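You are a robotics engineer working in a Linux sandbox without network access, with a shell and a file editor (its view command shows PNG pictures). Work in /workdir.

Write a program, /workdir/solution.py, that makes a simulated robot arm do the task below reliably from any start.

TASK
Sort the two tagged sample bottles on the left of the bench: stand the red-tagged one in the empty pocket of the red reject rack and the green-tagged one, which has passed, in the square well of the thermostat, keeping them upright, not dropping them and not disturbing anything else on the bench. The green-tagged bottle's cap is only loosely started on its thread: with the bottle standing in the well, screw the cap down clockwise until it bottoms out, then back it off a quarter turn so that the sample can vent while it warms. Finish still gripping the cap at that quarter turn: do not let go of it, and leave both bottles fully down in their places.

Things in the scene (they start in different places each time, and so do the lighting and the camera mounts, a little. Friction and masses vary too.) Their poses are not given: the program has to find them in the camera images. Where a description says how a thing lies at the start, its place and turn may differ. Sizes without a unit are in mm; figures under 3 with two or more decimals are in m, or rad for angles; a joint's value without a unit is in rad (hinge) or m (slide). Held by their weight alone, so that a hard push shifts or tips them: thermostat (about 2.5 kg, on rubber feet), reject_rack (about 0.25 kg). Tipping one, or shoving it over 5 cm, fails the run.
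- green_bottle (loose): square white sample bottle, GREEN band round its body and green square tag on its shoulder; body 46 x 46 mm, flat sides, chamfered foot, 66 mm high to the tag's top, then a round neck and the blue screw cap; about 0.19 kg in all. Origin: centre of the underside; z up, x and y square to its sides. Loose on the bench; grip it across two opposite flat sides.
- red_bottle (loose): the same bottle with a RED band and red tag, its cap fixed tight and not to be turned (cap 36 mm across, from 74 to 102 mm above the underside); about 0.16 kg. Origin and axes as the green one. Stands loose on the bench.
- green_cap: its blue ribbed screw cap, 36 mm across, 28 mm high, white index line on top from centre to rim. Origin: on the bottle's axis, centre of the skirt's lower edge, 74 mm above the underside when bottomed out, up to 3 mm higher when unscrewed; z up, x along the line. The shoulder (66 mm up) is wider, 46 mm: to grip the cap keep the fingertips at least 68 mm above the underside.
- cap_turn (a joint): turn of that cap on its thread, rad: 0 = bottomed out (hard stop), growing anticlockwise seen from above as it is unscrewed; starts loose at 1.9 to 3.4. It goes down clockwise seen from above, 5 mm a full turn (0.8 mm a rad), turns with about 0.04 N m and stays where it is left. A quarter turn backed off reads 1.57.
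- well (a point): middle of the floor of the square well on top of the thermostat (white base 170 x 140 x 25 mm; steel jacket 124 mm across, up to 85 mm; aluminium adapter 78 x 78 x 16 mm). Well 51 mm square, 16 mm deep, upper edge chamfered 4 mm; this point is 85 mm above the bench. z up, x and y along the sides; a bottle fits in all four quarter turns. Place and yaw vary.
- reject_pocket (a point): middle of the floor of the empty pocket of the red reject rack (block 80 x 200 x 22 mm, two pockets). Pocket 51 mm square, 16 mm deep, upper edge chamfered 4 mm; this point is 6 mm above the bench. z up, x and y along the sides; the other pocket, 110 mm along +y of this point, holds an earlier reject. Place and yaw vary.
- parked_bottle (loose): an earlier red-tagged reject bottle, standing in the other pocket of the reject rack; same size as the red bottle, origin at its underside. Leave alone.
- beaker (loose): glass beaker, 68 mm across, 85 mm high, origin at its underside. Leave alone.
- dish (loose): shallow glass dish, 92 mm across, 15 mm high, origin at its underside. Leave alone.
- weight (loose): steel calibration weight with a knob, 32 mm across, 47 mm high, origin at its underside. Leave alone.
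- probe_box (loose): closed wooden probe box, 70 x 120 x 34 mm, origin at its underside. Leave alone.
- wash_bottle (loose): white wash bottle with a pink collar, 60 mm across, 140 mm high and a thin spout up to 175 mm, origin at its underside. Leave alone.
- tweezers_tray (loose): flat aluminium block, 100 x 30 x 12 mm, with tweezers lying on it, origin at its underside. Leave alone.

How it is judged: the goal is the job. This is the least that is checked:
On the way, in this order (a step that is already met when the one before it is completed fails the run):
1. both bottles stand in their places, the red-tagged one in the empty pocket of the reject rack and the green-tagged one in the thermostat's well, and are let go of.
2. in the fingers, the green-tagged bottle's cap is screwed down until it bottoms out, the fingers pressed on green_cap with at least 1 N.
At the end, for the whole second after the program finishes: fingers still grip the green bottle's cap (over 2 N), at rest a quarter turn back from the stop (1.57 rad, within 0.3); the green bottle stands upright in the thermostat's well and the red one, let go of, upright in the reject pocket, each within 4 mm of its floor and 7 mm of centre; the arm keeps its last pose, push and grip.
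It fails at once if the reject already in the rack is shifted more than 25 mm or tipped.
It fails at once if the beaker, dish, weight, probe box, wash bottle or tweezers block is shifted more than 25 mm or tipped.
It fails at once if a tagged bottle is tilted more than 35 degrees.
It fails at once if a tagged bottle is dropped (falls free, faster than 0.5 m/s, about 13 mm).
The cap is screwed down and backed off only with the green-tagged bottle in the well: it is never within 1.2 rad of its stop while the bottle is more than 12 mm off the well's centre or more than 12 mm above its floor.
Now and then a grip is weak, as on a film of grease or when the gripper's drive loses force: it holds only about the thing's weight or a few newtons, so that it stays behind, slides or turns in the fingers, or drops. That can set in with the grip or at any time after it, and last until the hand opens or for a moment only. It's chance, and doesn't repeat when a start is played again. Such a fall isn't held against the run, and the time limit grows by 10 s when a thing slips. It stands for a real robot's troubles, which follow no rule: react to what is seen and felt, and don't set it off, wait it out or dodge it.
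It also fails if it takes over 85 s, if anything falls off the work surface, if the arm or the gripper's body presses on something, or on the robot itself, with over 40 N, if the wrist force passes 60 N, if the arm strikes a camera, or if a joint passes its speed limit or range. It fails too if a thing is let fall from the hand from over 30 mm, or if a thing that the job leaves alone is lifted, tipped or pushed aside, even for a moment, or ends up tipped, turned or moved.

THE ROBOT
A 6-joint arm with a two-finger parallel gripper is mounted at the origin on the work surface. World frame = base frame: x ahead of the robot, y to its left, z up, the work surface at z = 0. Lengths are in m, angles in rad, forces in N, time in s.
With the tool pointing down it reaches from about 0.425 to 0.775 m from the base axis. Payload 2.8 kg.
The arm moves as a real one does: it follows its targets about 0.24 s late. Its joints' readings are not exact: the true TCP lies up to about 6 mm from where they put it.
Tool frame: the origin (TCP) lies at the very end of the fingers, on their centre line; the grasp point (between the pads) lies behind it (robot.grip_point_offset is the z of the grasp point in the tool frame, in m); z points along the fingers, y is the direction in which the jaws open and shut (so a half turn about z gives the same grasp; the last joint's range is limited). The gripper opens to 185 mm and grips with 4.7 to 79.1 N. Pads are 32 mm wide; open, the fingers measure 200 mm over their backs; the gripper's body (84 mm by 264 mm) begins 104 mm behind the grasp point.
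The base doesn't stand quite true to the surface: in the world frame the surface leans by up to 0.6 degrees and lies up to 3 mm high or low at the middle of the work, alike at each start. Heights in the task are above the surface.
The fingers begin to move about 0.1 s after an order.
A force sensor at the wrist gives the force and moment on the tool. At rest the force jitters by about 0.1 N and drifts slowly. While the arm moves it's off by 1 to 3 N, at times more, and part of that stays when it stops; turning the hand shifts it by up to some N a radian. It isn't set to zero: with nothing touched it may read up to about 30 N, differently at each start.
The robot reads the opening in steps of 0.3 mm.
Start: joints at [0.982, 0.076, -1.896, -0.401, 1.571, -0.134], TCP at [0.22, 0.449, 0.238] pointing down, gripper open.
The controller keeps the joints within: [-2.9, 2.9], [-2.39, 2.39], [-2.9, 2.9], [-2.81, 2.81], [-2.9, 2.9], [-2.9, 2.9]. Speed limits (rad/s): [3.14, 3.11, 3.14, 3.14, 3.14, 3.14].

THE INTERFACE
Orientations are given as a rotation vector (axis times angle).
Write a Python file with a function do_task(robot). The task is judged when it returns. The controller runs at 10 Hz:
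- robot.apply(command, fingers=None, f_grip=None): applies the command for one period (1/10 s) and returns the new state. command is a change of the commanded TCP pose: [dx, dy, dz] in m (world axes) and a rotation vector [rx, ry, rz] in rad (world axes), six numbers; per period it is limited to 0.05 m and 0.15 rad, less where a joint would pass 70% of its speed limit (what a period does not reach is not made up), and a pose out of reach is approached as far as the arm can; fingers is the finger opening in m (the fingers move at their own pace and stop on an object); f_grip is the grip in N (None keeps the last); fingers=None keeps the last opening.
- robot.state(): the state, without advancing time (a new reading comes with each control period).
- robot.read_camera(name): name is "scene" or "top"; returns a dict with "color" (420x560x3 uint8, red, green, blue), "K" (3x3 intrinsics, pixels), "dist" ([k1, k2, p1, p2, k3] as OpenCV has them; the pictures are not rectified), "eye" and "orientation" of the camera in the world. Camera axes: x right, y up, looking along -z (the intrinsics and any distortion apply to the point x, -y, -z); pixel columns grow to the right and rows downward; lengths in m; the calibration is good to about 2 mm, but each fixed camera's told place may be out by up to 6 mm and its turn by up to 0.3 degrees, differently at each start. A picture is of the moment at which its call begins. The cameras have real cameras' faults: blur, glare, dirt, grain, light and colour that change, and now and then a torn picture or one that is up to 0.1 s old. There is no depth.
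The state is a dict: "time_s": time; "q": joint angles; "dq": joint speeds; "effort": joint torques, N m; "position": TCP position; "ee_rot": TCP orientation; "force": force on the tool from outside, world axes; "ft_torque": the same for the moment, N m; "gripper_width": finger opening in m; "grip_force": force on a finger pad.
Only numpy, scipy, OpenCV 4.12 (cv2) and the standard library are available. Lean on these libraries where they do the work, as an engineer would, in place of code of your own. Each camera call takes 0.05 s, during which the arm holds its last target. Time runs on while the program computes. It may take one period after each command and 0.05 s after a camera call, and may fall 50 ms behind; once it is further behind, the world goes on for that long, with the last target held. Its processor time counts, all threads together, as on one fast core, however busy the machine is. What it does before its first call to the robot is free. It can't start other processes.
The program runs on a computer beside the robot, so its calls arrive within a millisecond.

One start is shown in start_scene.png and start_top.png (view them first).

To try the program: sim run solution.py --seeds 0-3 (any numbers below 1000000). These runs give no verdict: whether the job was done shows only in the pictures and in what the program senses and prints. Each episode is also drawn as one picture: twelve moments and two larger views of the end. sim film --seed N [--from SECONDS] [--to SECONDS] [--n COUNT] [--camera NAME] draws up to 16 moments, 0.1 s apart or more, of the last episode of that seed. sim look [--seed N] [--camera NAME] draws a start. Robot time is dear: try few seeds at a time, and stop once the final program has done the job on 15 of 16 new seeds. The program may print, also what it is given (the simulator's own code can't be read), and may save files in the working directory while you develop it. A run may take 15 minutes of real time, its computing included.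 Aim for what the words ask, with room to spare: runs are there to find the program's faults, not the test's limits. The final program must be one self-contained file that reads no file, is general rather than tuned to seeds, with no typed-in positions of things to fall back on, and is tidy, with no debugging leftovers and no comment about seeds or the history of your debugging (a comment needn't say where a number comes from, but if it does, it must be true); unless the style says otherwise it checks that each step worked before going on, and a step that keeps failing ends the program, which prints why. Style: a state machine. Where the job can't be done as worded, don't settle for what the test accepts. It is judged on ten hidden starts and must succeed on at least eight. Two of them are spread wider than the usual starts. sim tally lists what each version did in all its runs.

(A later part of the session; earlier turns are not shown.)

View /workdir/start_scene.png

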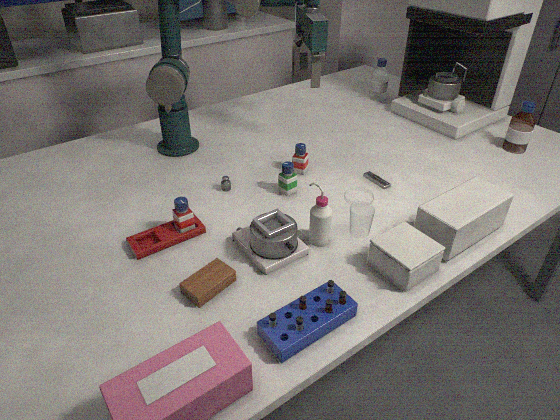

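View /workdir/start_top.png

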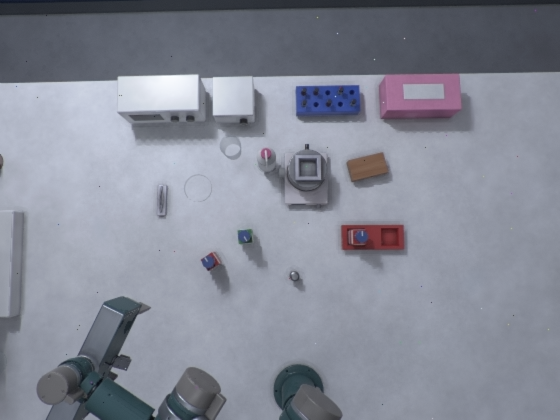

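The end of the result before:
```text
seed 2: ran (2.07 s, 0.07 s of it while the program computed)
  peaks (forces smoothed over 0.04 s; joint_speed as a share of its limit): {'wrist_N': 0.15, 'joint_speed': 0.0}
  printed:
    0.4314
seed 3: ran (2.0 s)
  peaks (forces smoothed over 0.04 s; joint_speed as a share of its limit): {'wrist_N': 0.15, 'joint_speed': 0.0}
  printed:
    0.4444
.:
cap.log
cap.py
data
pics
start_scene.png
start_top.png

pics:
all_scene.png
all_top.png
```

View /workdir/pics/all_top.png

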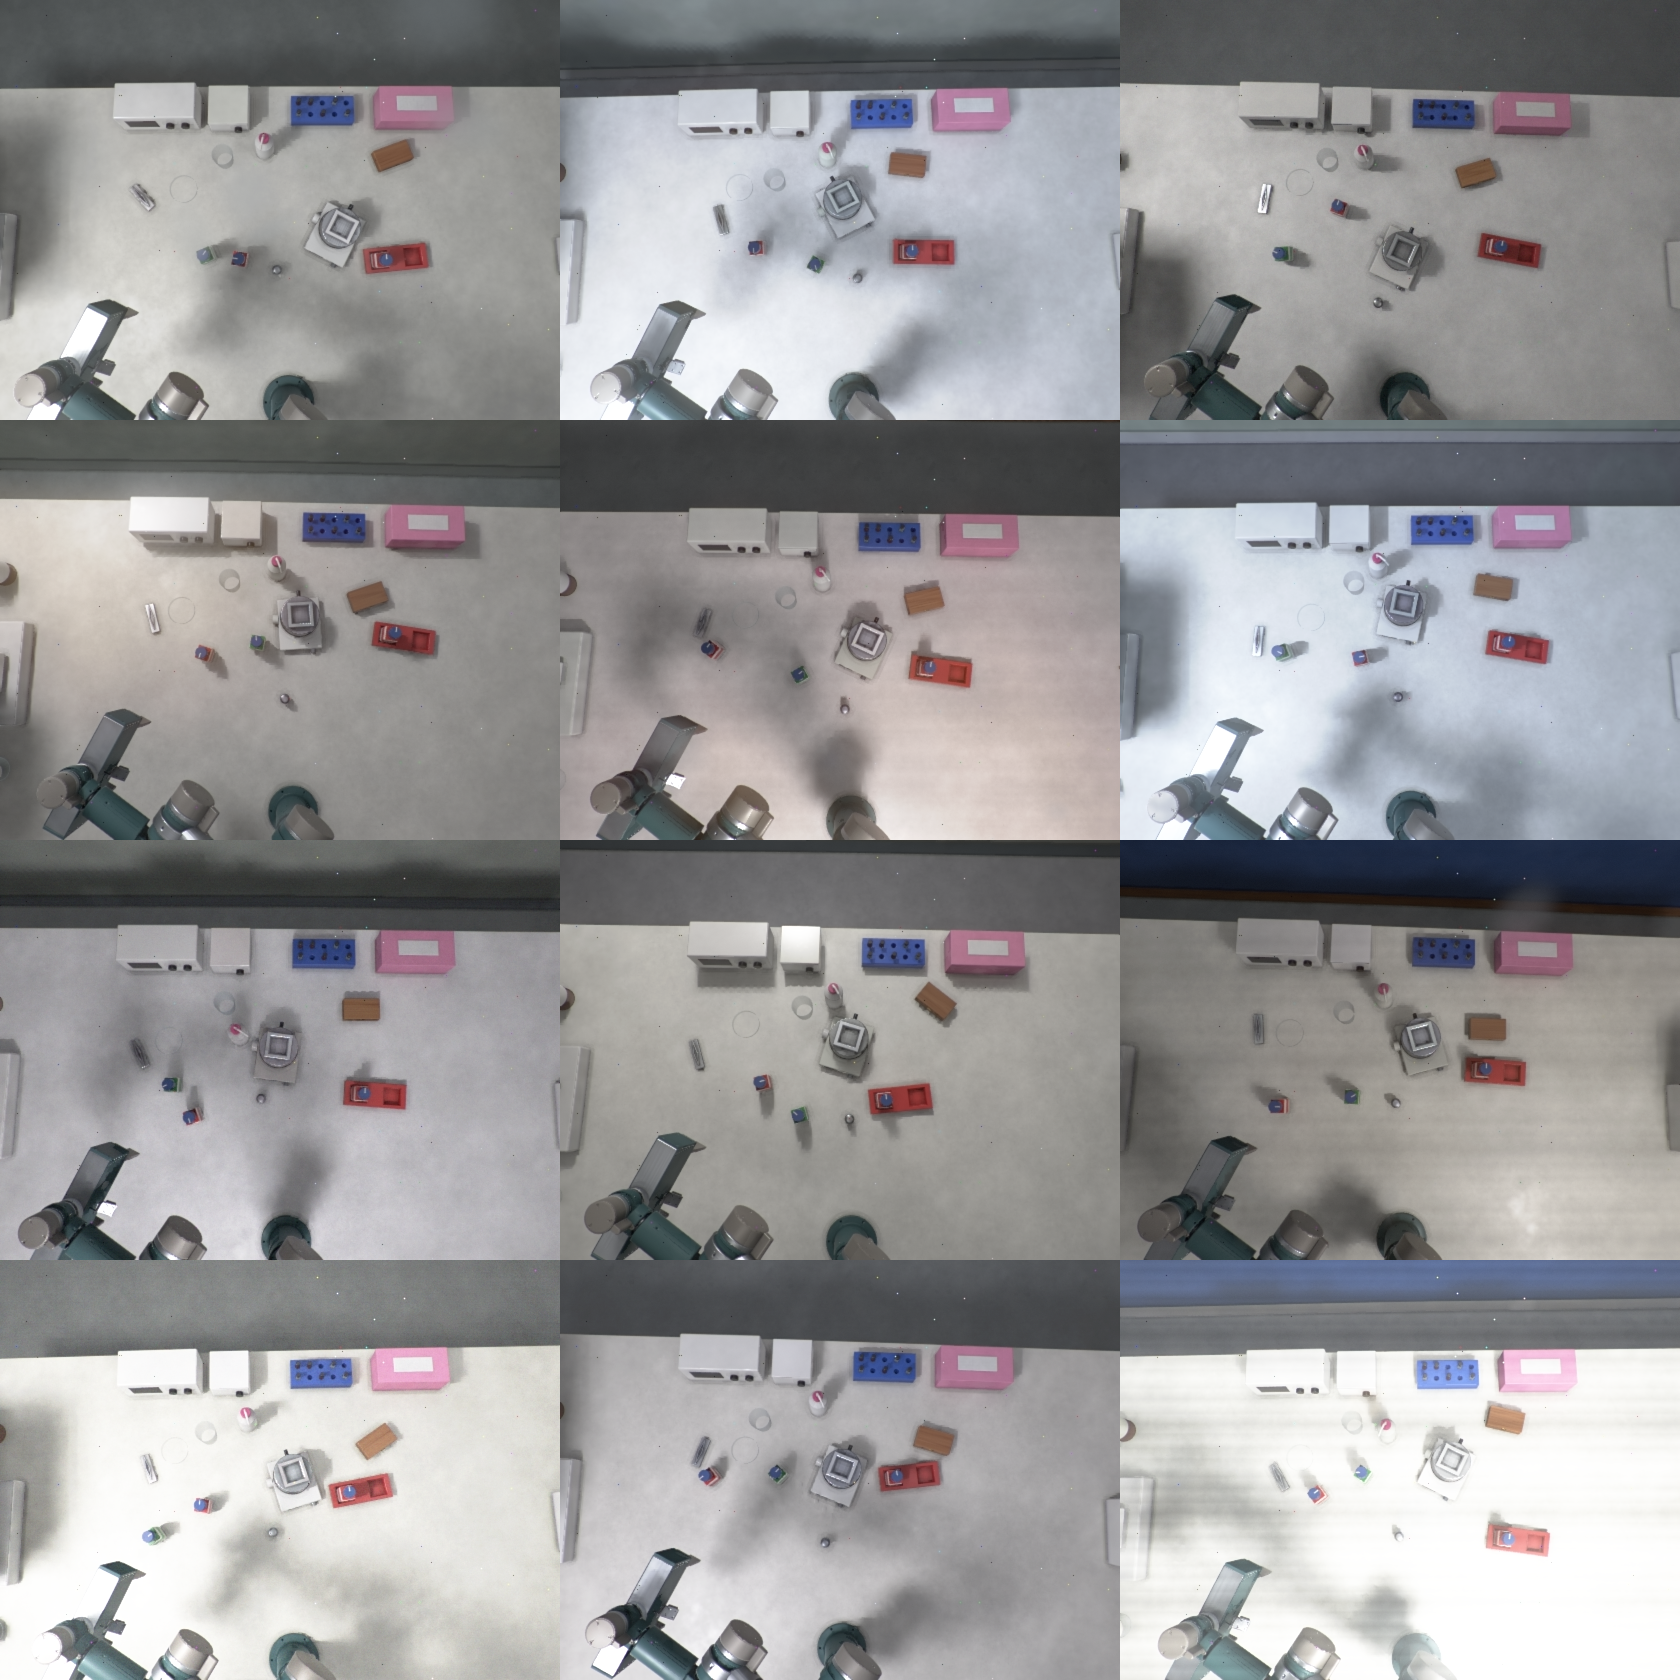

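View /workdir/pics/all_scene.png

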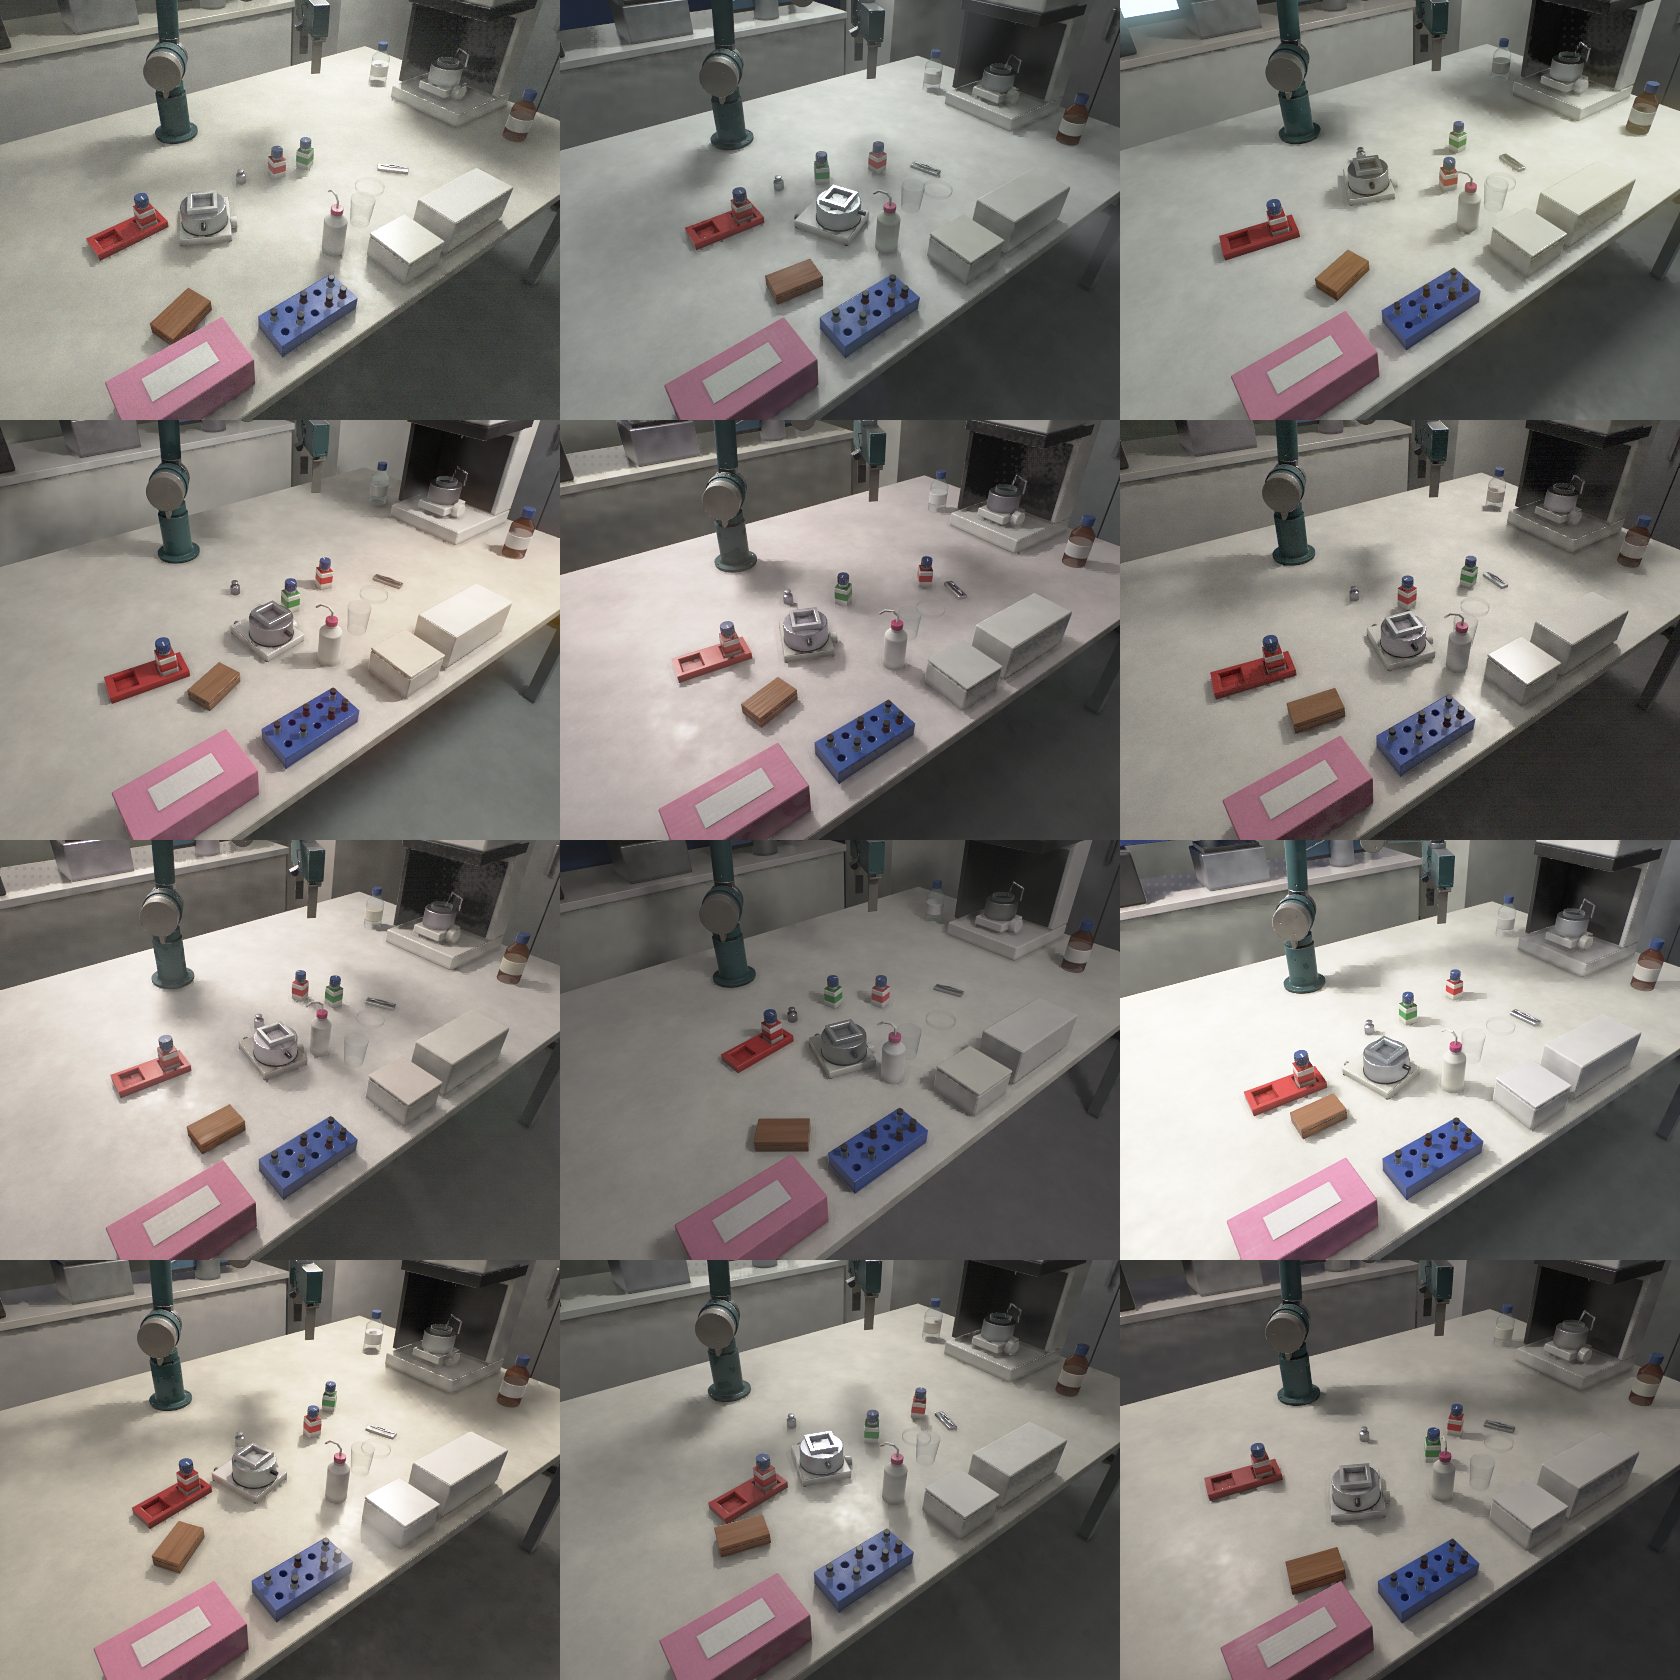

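```bash
cd /workdir; cat > zoom.py <<'E'
import cv2,numpy as np
a=cv2.imread('data/top3.png')[125:300,130:450]; b=cv2.imread('data/scene3.png')[120:295,90:410]
cv2.imwrite('pics/z.png',cv2.resize(np.vstack([a,b]),None,fx=5,fy=5,interpolation=cv2.INTER_CUBIC))
a=cv2.imread('data/top11.png')[125:300,130:450]; b=cv2.imread('data/scene8.png')[120:295,90:410]
cv2.imwrite('pics/z2.png',cv2.resize(np.vstack([a,b]),None,fx=5,fy=5,interpolation=cv2.INTER_CUBIC))
E
python3 zoom.py
```

View /workdir/pics/z.png

View /workdir/pics/z2.png

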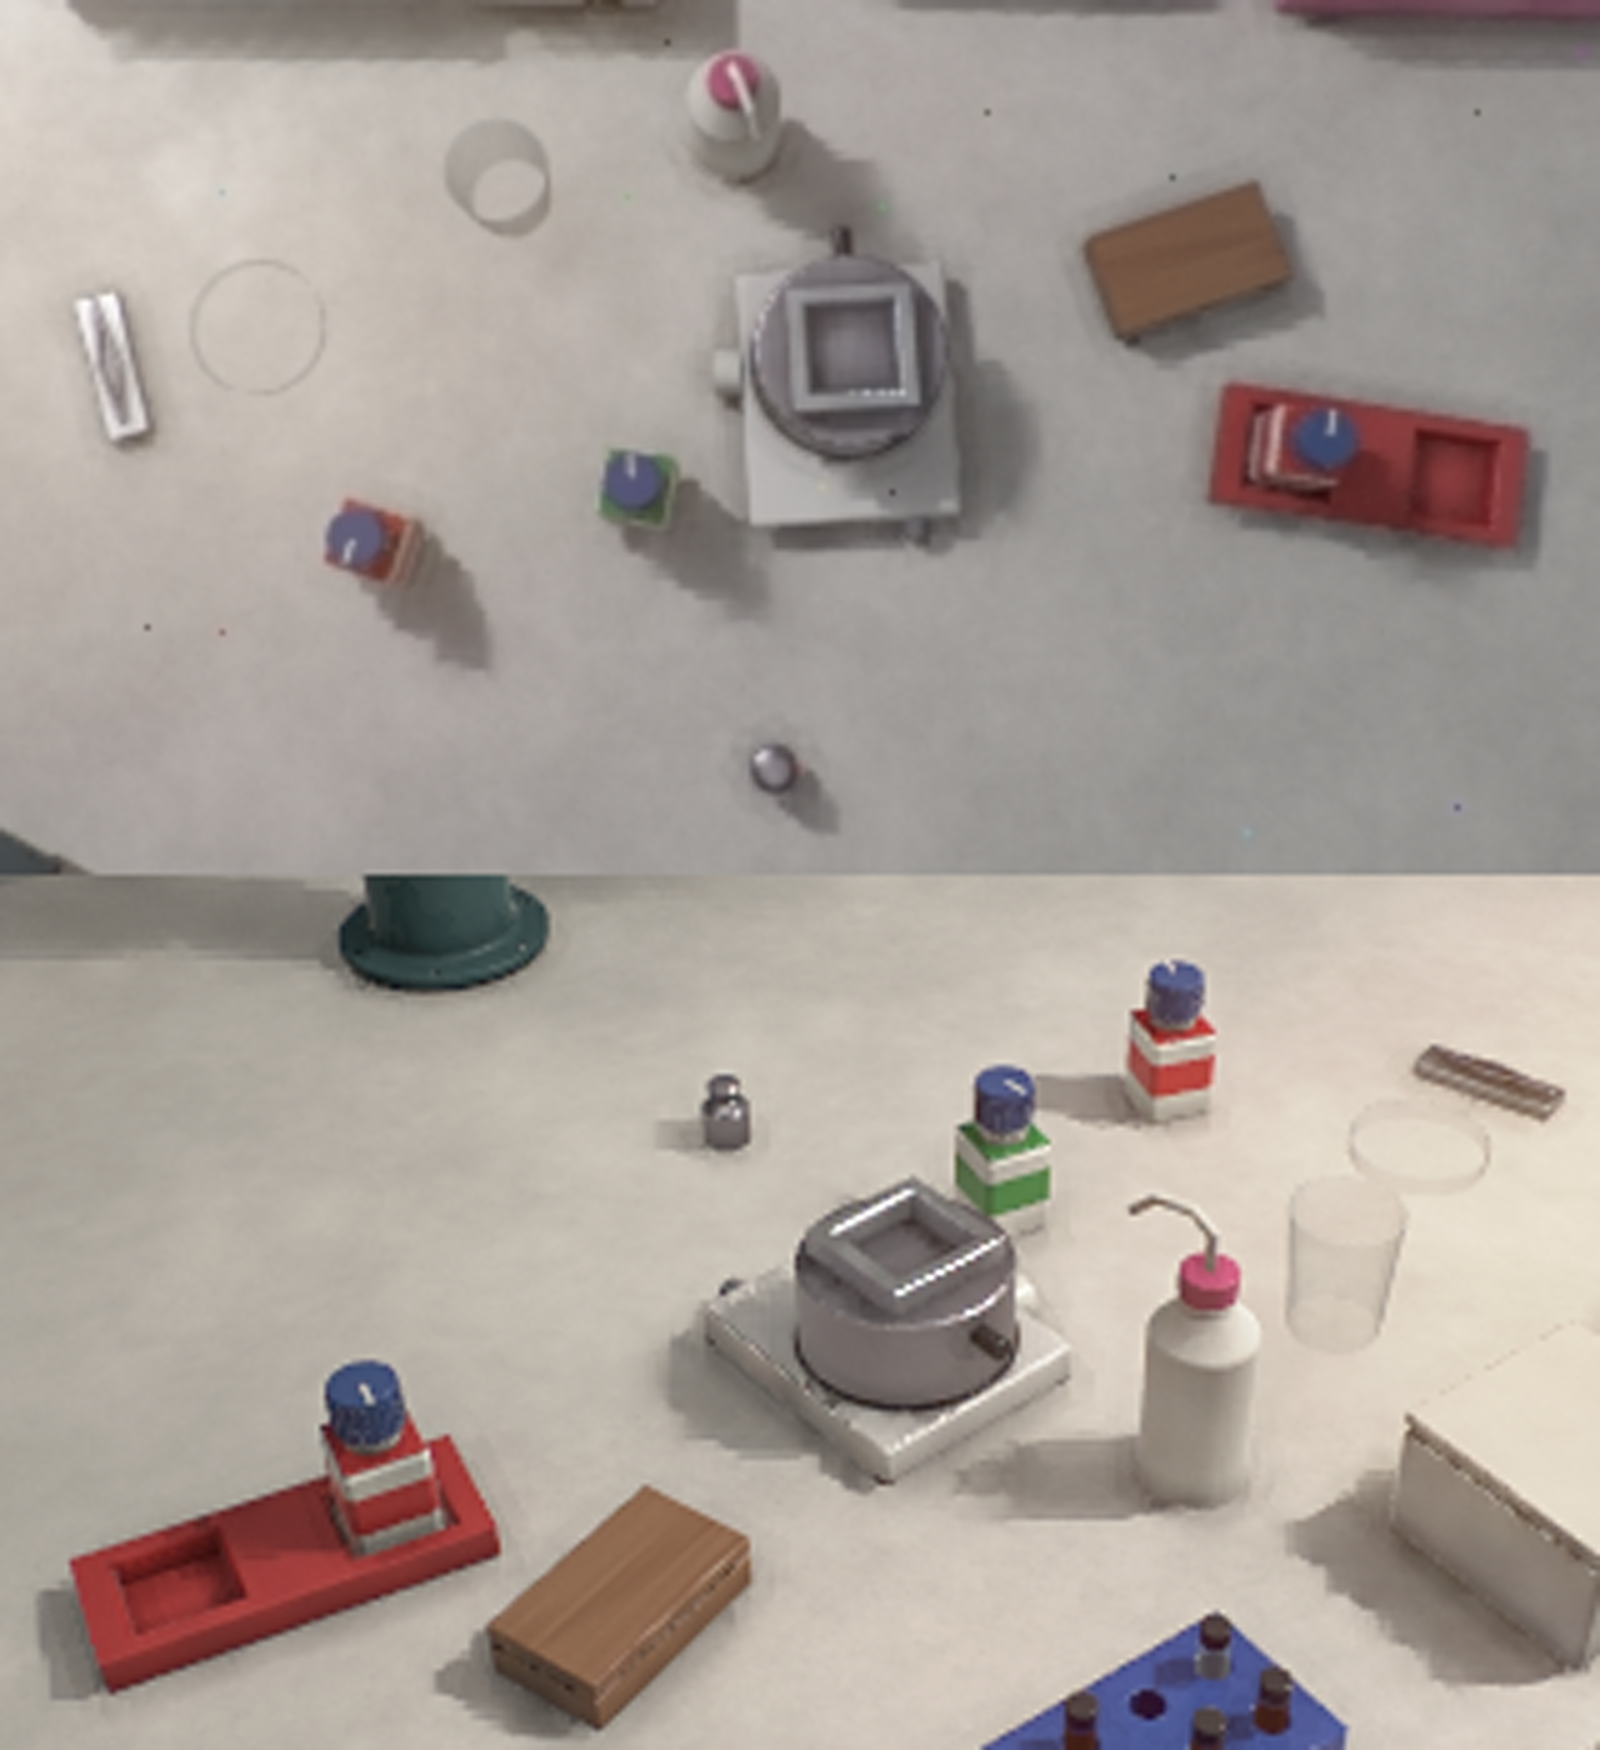

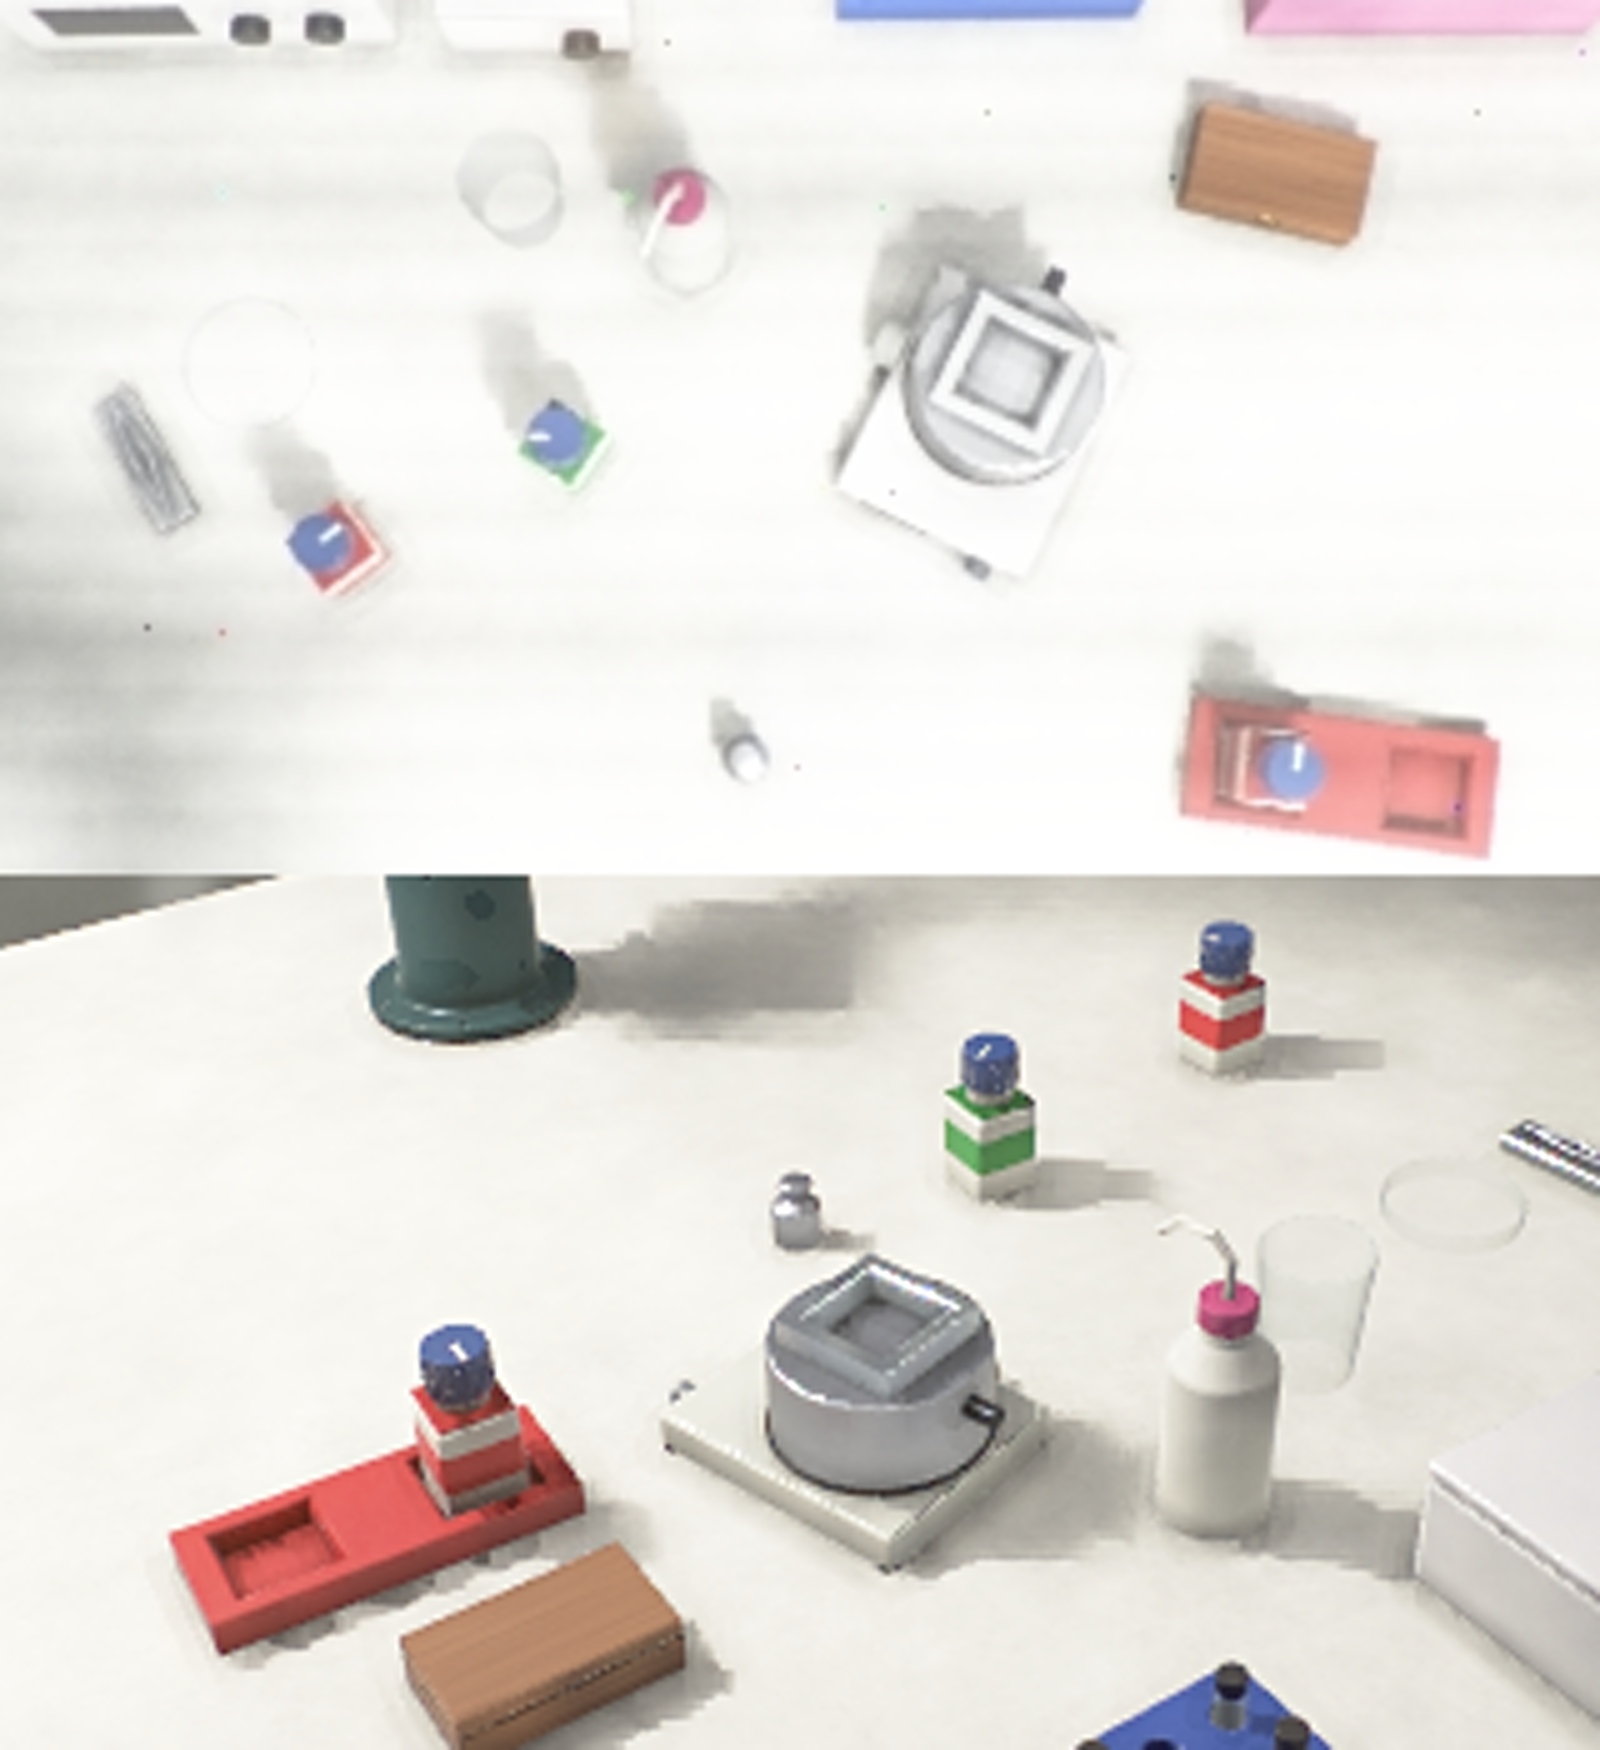

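```bash
cd /workdir; cat > vis.py <<'E'
import cv2
import numpy as np
from scipy.optimize import least_squares
from scipy.spatial.transform import Rotation
from scipy.special import expit
cv2.setNumThreads(1)
QUARTER = np.pi / 2
def wrap(a, period=2*np.pi): return (a + period/2) % period - period/2
def heading(a): return np.array([np.cos(a), np.sin(a), 0.0])

class Camera:
    def __init__(self, shot):
        self.K, self.dist = np.array(shot["K"]), np.array(shot["dist"])
        self.eye = np.array(shot["eye"])
        self.R = Rotation.from_rotvec(shot["orientation"]).as_matrix() * [1, -1, -1]
    def project(self, points):
        c = (np.asarray(points) - self.eye) @ self.R
        x, y = c[..., 0] / c[..., 2], c[..., 1] / c[..., 2]
        k1, k2, p1, p2, k3 = self.dist
        r = x*x + y*y
        g = 1 + r*(k1 + r*(k2 + r*k3))
        u = x*g + 2*p1*x*y + p2*(r + 2*x*x)
        v = y*g + 2*p2*x*y + p1*(r + 2*y*y)
        return np.stack([u*self.K[0,0] + self.K[0,2], v*self.K[1,1] + self.K[1,2]], -1)

class Plan:
    STEP=0.002; X=(0.25,0.90); Y=(-0.62,0.58)
def plan(cam,img,z,step=0.002):
    xs=np.arange(.25,.9,step); ys=np.arange(-.62,.58,step)
    g=np.stack(np.broadcast_arrays(xs[None,:],ys[:,None],z),-1)
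    m=cam.project(g).astype(np.float32)
    return cv2.remap(img,m,None,cv2.INTER_CUBIC)
E
cat > t1.py <<'E'
from vis import *
import pickle
def load(s):
    _,fr=pickle.load(open(f'data/s{s}.pkl','rb'))
    return {n:(Camera(fr[n][0]),np.median([f['color'] for f in fr[n]],0).astype(np.float32)) for n in fr}
if __name__=='__main__':
  ims=[]
  for s in range(14):
    c,im=load(s)['top']
    p=plan(c,im,.101)
    g=cv2.GaussianBlur(cv2.cvtColor(p,cv2.COLOR_RGB2GRAY),(0,0),1)
    ims.append(np.clip(p,0,255).astype(np.uint8)[200:450,70:240,::-1])
  cv2.imwrite('pics/z.png',cv2.resize(np.vstack([np.hstack(ims[:5]),np.hstack(ims[5:10]),np.hstack(ims[9:])]),None,fx=2.2,fy=2.2,interpolation=cv2.INTER_CUBIC))
E
python3 t1.py
```

View /workdir/pics/z.png

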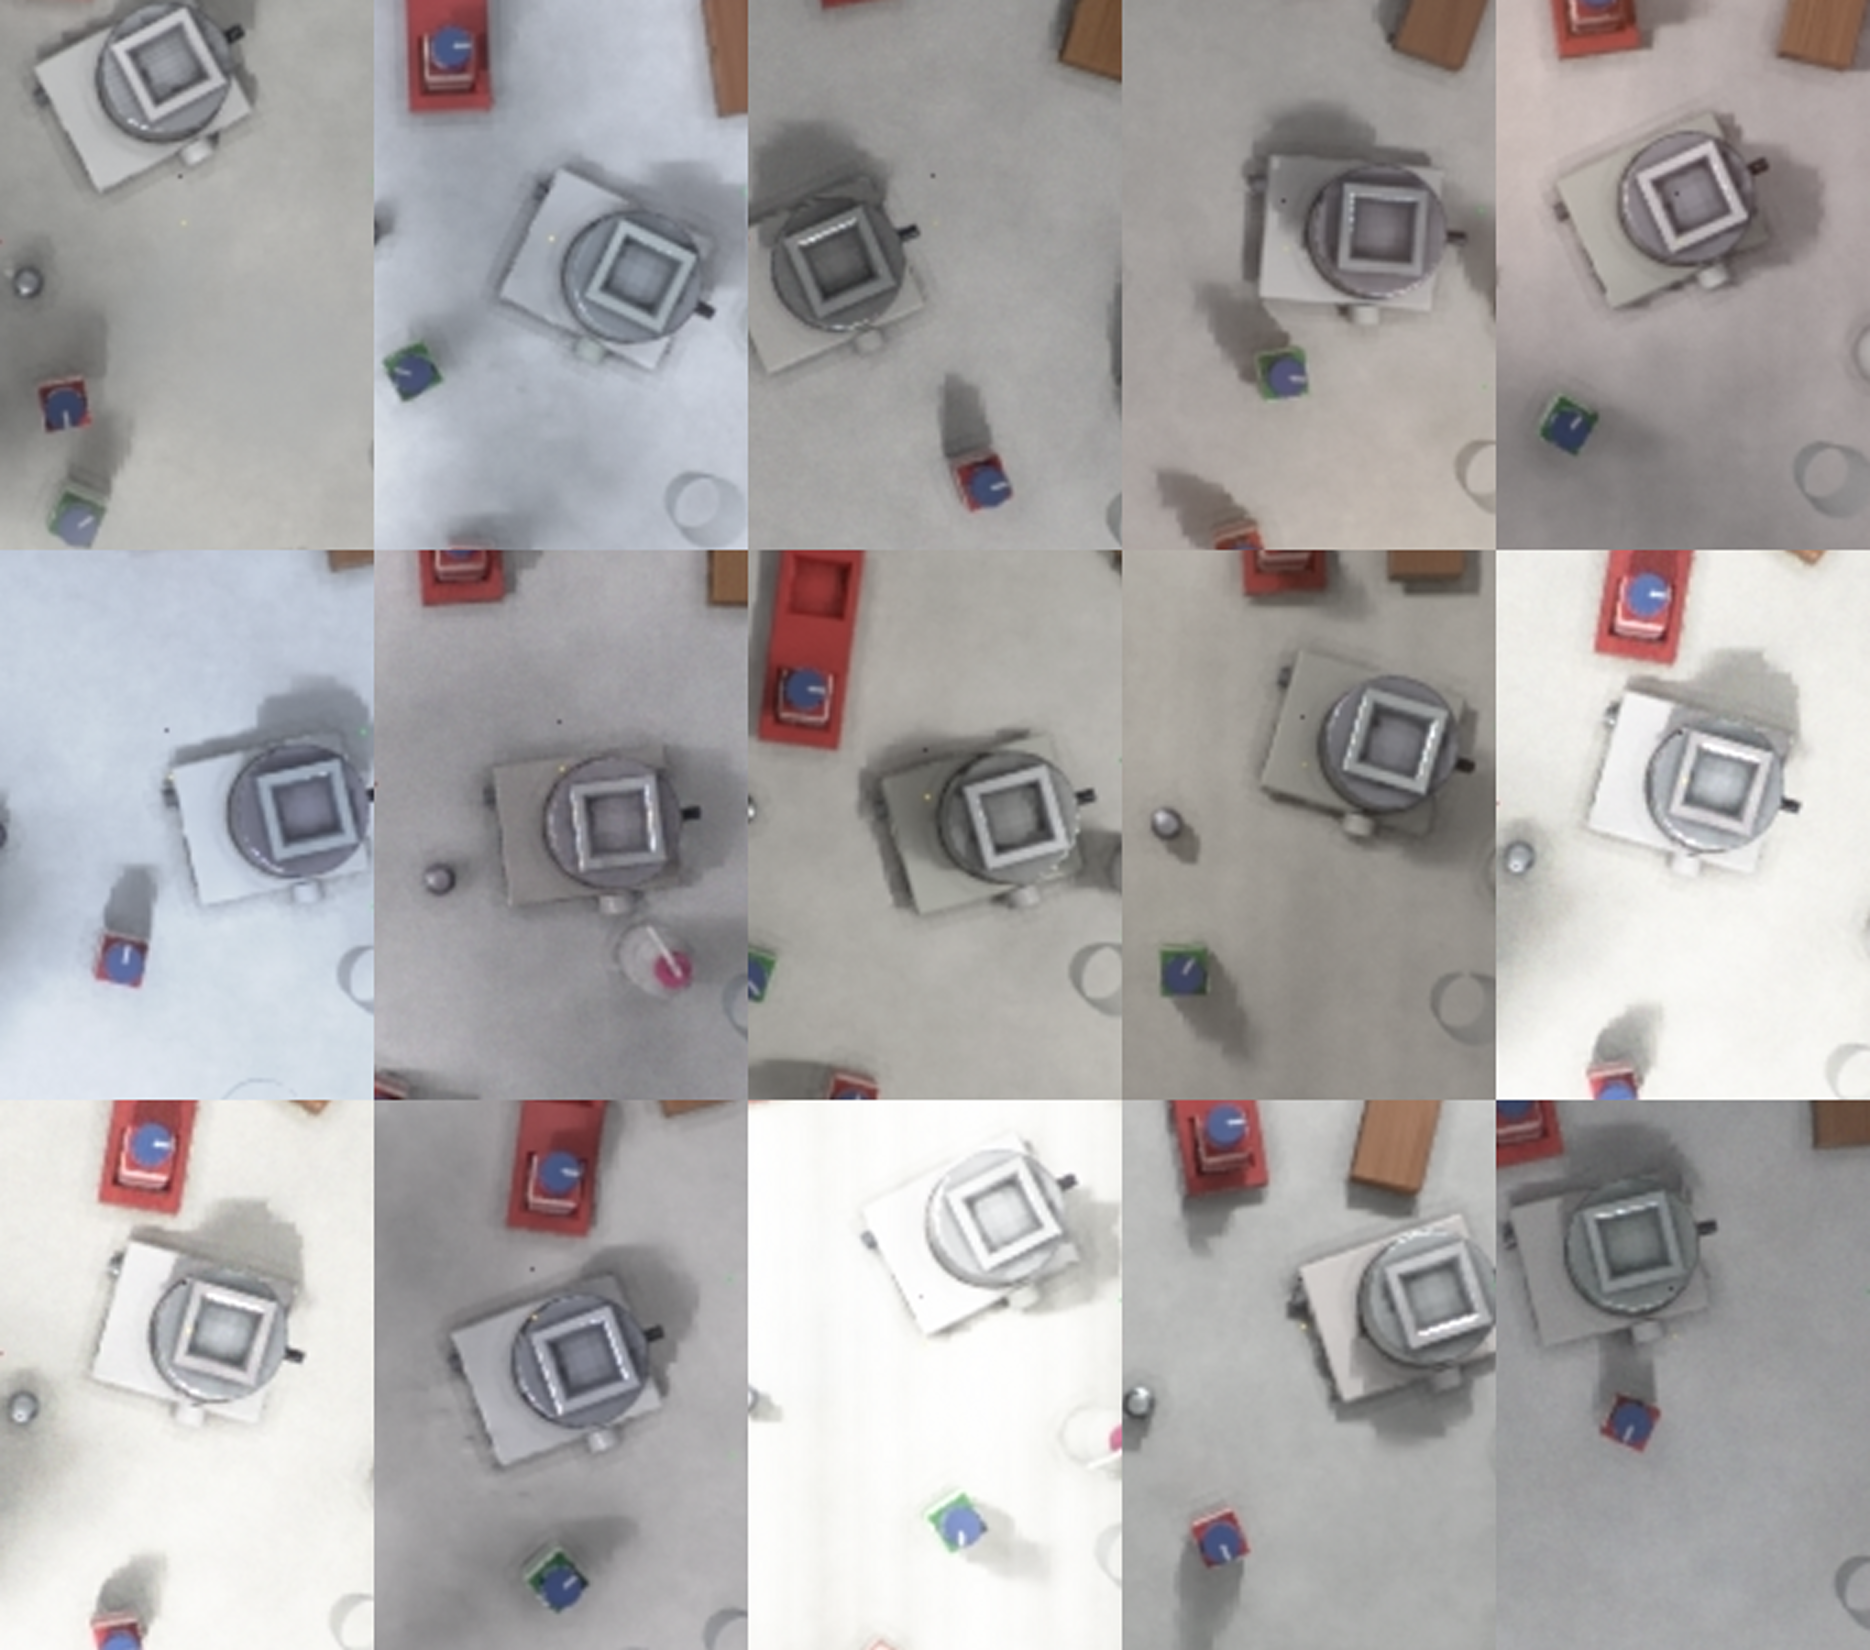

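```bash
cd /workdir; cat > vis.py <<'E'
import cv2
import numpy as np
from scipy.optimize import least_squares
from scipy.spatial.transform import Rotation
from scipy.special import expit
cv2.setNumThreads(1)
QUARTER = np.pi / 2
UP = np.array([0.0, 0.0, 1.0])
BODY, SHOULDER, CAP, CAP_LOW, CAP_TOP = 0.046, 0.066, 0.036, 0.074, 0.102
SOCKET, SOCKET_DEPTH, CHAMFER = 0.051, 0.016, 0.004
WELL_FLOOR, POCKET_FLOOR, POCKET_PITCH = 0.085, 0.006, 0.110
D=dict(b0=.018,b1=.048,tag=.046,neck=.028,body=.046,cap=.036,ct=.102,sh=.066,blur=.33)
class Failure(Exception): pass
def wrap(a, period=2*np.pi): return (a + period/2) % period - period/2
def heading(a): return np.array([np.cos(a), np.sin(a), 0.0])

class Camera:
    """Pinhole camera with OpenCV's lens model."""
    def __init__(self, shot):
        self.K, self.dist = np.array(shot["K"]), np.array(shot["dist"])
        self.eye = np.array(shot["eye"])
        self.R = Rotation.from_rotvec(shot["orientation"]).as_matrix() * [1, -1, -1]
    def project(self, points):
        c = (np.asarray(points) - self.eye) @ self.R
        x, y = c[..., 0] / c[..., 2], c[..., 1] / c[..., 2]
        k1, k2, p1, p2, k3 = self.dist
        r = x*x + y*y
        g = 1 + r*(k1 + r*(k2 + r*k3))
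        u = x*g + 2*p1*x*y + p2*(r + 2*x*x)
        v = y*g + 2*p2*x*y + p1*(r + 2*y*y)
        return np.stack([u*self.K[0,0] + self.K[0,2], v*self.K[1,1] + self.K[1,2]], -1)

PLAN_STEP, PLAN_LOW, PLAN_HIGH = 0.003, np.array([0.20,-0.66]), np.array([0.92,0.60])
def plan_view(cam, image, z):
    xs, ys = (np.arange(a, b, PLAN_STEP) for a, b in zip(PLAN_LOW, PLAN_HIGH))
    grid = np.stack(np.broadcast_arrays(xs[None, :], ys[:, None], z), -1)
    return cv2.remap(image, cam.project(grid).astype(np.float32), None, cv2.INTER_LINEAR)

def ring(x, y, z, yaw, sx, sy=None):
    sy = sx if sy is None else sy
    c = np.array([[1,1],[-1,1],[-1,-1],[1,-1]]) * [sx/2, sy/2]
    return np.array([x,y,z]) + np.outer(c[:,0], heading(yaw)) + np.outer(c[:,1], heading(yaw+QUARTER))
ROUND = np.array([heading(a) for a in np.linspace(0, 2*np.pi, 16, endpoint=False)]) * 1.013
def disc(x,y,z,d): return np.array([x,y,z]) + ROUND*d/2
def walls(low, high): return [np.array([low[i-1], low[i], high[i], high[i-1]]) for i in range(4)]
def cylinder(cam,x,y,z0,z1,d):
    """Side and top: two layers."""
    a=np.arctan2(cam.eye[1]-y,cam.eye[0]-x)
    t=a+np.linspace(-QUARTER,QUARTER,9)
    arc=np.stack([np.cos(t),np.sin(t),0*t],1)*d/2*1.01
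    c=np.array([x,y,0])
    return [[np.vstack([c+arc+z0*UP,c-arc+z1*UP])],[disc(x,y,z1,d)]]

def coverage(cam, face, pixels):
    p = cam.project(face)
    e = np.roll(p,-1,0)-p
    if np.sum(p[:,0]*e[:,1]-p[:,1]*e[:,0]) > -1e-6:
        return np.zeros(pixels.shape[1])
    n = np.stack([e[:,1],-e[:,0]],1)/(np.hypot(e[:,0],e[:,1])[:,None]+1e-9)/D['blur']
    d = n@pixels - np.sum(n*p,1)[:,None]
    if len(p)==4:
        s=expit(d)
        return np.maximum(s[0]+s[2]-1,0)*np.maximum(s[1]+s[3]-1,0)
    return expit(d.min(0))

def render(cam, layers, pixels):
    free = np.ones(pixels.shape[1]); out=[]
    for layer in layers[::-1]:
        c = np.array([coverage(cam,f,pixels) for f in layer])
        total = c.sum(0)
        out.append(c*free/np.maximum(total,1))
        free = free*np.maximum(1-total,0)
    return np.vstack(out[::-1]), free

def bottle_model(cam,x,y,z,yaw,lift=0.0):
    r=[ring(x,y,z+h,yaw,D['body']) for h in (.003,D['b0'],D['b1'],D['sh'])]
    body=walls(r[0],r[1])+walls(r[1],r[2])+walls(r[2],r[3])+[r[3]]
    return [body,cylinder(cam,x,y,z+D['sh'],z+CAP_LOW,D['neck'])[0]]+cylinder(cam,x,y,z+CAP_LOW+lift,z+D['ct']+lift,D['cap'])
def index_line(x,y,z,a):
    c=np.array([x,y,z])+heading(a)*.009
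    return [[ring(*c,a,.017,.003)]]
def socket_model(x,y,z,yaw):
    floor,throat,mouth=ring(x,y,z,yaw,SOCKET),ring(x,y,z+SOCKET_DEPTH-CHAMFER,yaw,SOCKET),ring(x,y,z+SOCKET_DEPTH,yaw,SOCKET+2*CHAMFER)
    return [[floor]+walls(throat,floor),walls(mouth,throat)],mouth
def well_model(cam,x,y,z,yaw):
    inside,mouth=socket_model(x,y,z,yaw)
    low,high=ring(x,y,z,yaw,.078),ring(x,y,z+SOCKET_DEPTH,yaw,.078)
    return cylinder(cam,x,y,z-.06,z,.124)+[inside[0],inside[1]+walls(low,high)+walls(high,mouth)]
def rack_model(cam,x,y,z,yaw):
    inside,mouth=socket_model(x,y,z,yaw)
    c=np.array([x,y,z])+heading(yaw+QUARTER)*POCKET_PITCH/2
    low,high=ring(*(c-POCKET_FLOOR*UP),yaw,.08,.2),ring(*(c+SOCKET_DEPTH*UP),yaw,.08,.2)
    p=np.array([x,y,z])+heading(yaw+QUARTER)*POCKET_PITCH
    return [inside[0],inside[1]+walls(low,high)+walls(high,mouth)]+bottle_model(cam,*p,yaw)

YCC=np.array([[.18,.35,.07],[.5,-.42,-.08],[-.17,-.33,.5]])
class Patch:
    def __init__(self,cam,image,layers,margin=3):
        self.cam=cam
        pts=cam.project(np.vstack([f for l in layers for f in l]))
        mask=np.zeros(image.shape[:2],np.uint8)
        hull=cv2.convexHull(np.round(pts).astype(np.int32))
        cv2.fillConvexPoly(mask,hull,1); cv2.polylines(mask,[hull],True,1,2*margin)
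        v,u=np.nonzero(mask)
        self.pixels=np.array([u,v],float)
        self.values=image[v,u]@YCC.T
        s=(self.pixels-self.pixels.mean(1,keepdims=True))/self.pixels.std(1,keepdims=True)
        self.ramp=np.vstack([np.ones(len(u)),s])
        self.weight=np.ones(len(u))
    def residual(self,layers):
        faces,free=render(self.cam,layers,self.pixels)
        A=np.vstack([faces,free*self.ramp]); W=A*self.weight**2
        self.colours=np.linalg.solve(W@A.T+1e-4*np.eye(len(A)),W@self.values)
        self.error=self.values-A.T@self.colours
        return (self.error*self.weight[:,None]).ravel()
    def reweigh(self,layers):
        self.residual(layers)
        e=np.linalg.norm(self.error,axis=1)
        self.weight=1/np.sqrt(1+(e/(2.5*np.median(e)+1))**2)

def fit(cam,image,model,start,scale,rounds=2,margin=3):
    start,scale=np.array(start,float),np.array(scale,float)
    patch=Patch(cam,image,model(*start),margin)
    p=np.zeros(len(start))
    for i in range(rounds):
        if i: patch.reweigh(model(*(start+p*scale)))
        p=p+least_squares(lambda d:np.r_[patch.residual(model(*(start+(p+d)*scale))),.3*(p+d)],0*p,method='lm',ftol=2e-3,xtol=1e-3,max_nfev=8*(len(p)+1),x_scale=1.).x
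    patch.cost=np.sum(patch.residual(model(*(start+p*scale)))**2)
    return start+p*scale,patch

def tints(plan):
    small=cv2.resize(np.clip(plan,0,255).astype(np.uint8),None,fx=.25,fy=.25,interpolation=cv2.INTER_AREA)
    bench=cv2.resize(cv2.medianBlur(small,25),plan.shape[1::-1]).astype(np.float32)
    r,g,b=np.moveaxis(plan/(bench+1),2,0)
    s=(r+g+b)/3+.15
    return dict(red=(r-np.maximum(g,b)-1.5*np.abs(g-b))/s,green=(g-np.maximum(r,b))/s,blue=(b-np.maximum(r,g))/s,pink=(np.minimum(r-g,2*(b-g)))/s,grey=s)
def stamp(size,parts):
    n=int(size/PLAN_STEP)//2
    y,x=np.mgrid[-n:n+1,-n:n+1]*PLAN_STEP
    return parts(x,y).astype(np.float32)
def inside(d): return expit(-d/.001)
def box_d(x,y,yaw,sx,sy):
    c,s=np.cos(yaw),np.sin(yaw)
    return np.maximum(np.abs(c*x+s*y)-sx/2,np.abs(c*y-s*x)-sy/2)
def response(im,k): return cv2.filter2D(im.astype(np.float32),-1,k,borderType=cv2.BORDER_REPLICATE)
def contrast(size,core,rim):
    a,b=stamp(size,core),stamp(size,rim)
    return a/a.sum()-b/b.sum()
def peak(score):
    _,v,_,at=cv2.minMaxLoc(score)
    return v,PLAN_LOW+np.array(at)*PLAN_STEP
def blob(d,out): return contrast(out+.01,lambda x,y:inside(np.hypot(x,y)-d/2),lambda x,y:inside(np.abs(np.hypot(x,y)-out/2)-.004))

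def spot_rack(cam,image):
    red=np.clip(tints(plan_view(cam,image,.022))['red'],0,.25)
    best=[]
    for yaw in np.radians(np.arange(-90,90,6)):
        k=contrast(.26,lambda x,y:inside(box_d(x,y,yaw,.08,.2)),lambda x,y:inside(np.abs(box_d(x,y,yaw,.08,.2)-.012)-.008))
        best.append((*peak(response(red,k)),yaw))
    return max(best,key=lambda b:b[0])
def spot_well(cam,image):
    g=cv2.cvtColor(plan_view(cam,image,.101),cv2.COLOR_RGB2GRAY)
    g=g-cv2.GaussianBlur(g,(0,0),3)
    best=[]
    for yaw in np.radians(np.arange(-45,45,7.5)):
        k=stamp(.1,lambda x,y:inside(np.abs(box_d(x,y,yaw,.068,.068))-.005))
        k=k-cv2.GaussianBlur(k,(0,0),3)
        n=len(k)//2
        s=cv2.matchTemplate(cv2.copyMakeBorder(g,n,n,n,n,cv2.BORDER_CONSTANT),k,cv2.TM_CCOEFF_NORMED)
        best.append((*peak(s),yaw))
    return max(best,key=lambda b:b[0])
def spot_bottle(cam,image,colour,avoid=None):
    cap=response(tints(plan_view(cam,image,CAP_TOP))['blue'],blob(CAP,.06))
    tag=response(np.maximum(tints(plan_view(cam,image,SHOULDER))[colour],0),blob(.06,.1))
    s=np.sqrt(np.maximum(cap,0)*np.maximum(tag,0))
    if avoid is not None: cv2.circle(s,np.round((avoid-PLAN_LOW)/PLAN_STEP).astype(int),int(.125/PLAN_STEP),0,-1)
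    return peak(s)
E
cat > t2.py <<'E'
from t1 import *
import time
for s in range(14):
    c,im=load(s)['top']; t=time.process_time()
    r=spot_rack(c,im); w=spot_well(c,im)
    a=spot_bottle(c,im,'red',r[1]);b=spot_bottle(c,im,'green',r[1])
    print(s,*[np.round(np.hstack(x),3) for x in (r,w,a,b)],round(time.process_time()-t,2))
E
python3 t2.py
```

```text
0 [ 0.207  0.446 -0.345  0.105] [ 0.871  0.542 -0.162 -0.524] [0.095 0.449 0.15 ] [ 0.066  0.83  -0.348] 0.95
1 [ 0.204  0.458 -0.231  0.   ] [0.813 0.632 0.03  0.524] [0.112 0.482 0.306] [0.069 0.425 0.12 ] 0.89
2 [ 0.204  0.479 -0.339 -0.209] [ 0.791  0.473  0.018 -0.393] [0.127 0.608 0.222] [0.105 0.458 0.396] 0.87
3 [ 0.199  0.566 -0.36  -0.105] [ 0.832  0.626 -0.012  0.131] [0.127 0.5   0.294] [0.077 0.539 0.123] 0.74
4 [ 0.205  0.473 -0.285 -0.105] [ 0.88   0.566 -0.042 -0.393] [0.16  0.533 0.456] [0.084 0.455 0.171] 0.77
5 [ 0.199  0.53  -0.357 -0.209] [ 0.885  0.668  0.015 -0.262] [0.075 0.503 0.156] [0.063 0.524 0.402] 0.75
6 [ 0.204  0.464 -0.288 -0.105] [ 0.795  0.608  0.027 -0.131] [0.133 0.389 0.297] [0.106 0.488 0.363] 0.8
7 [ 0.206  0.449 -0.147  0.105] [ 0.829  0.635  0.021 -0.262] [0.144 0.485 0.291] [0.087 0.389 0.168] 0.68
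8 [ 0.201  0.539 -0.3   -0.105] [ 0.831  0.635 -0.048  0.262] [0.172 0.41  0.393] [0.089 0.446 0.165] 0.85
9 [ 0.203  0.536 -0.234  0.209] [ 0.8    0.593 -0.009  0.262] [0.109 0.5   0.279] [0.087 0.407 0.438] 0.73
10 [ 0.201  0.566 -0.21   0.105] [ 0.796  0.581  0.015 -0.393] [0.174 0.545 0.441] [0.086 0.56  0.222] 0.76
11 [ 0.196  0.365 -0.336 -0.105] [ 0.746  0.62  -0.117 -0.524] [0.126 0.518 0.315] [0.073 0.584 0.168] 0.72
12 [ 0.207  0.473 -0.249 -0.209] [ 0.72   0.677 -0.045 -0.393] [0.117 0.479 0.183] [0.11  0.509 0.36 ] 0.73
13 [ 0.208  0.392 -0.276 -0.209] [ 0.767  0.515 -0.09  -0.262] [0.08  0.512 0.072] [0.044 0.452 0.384] 0.76
```

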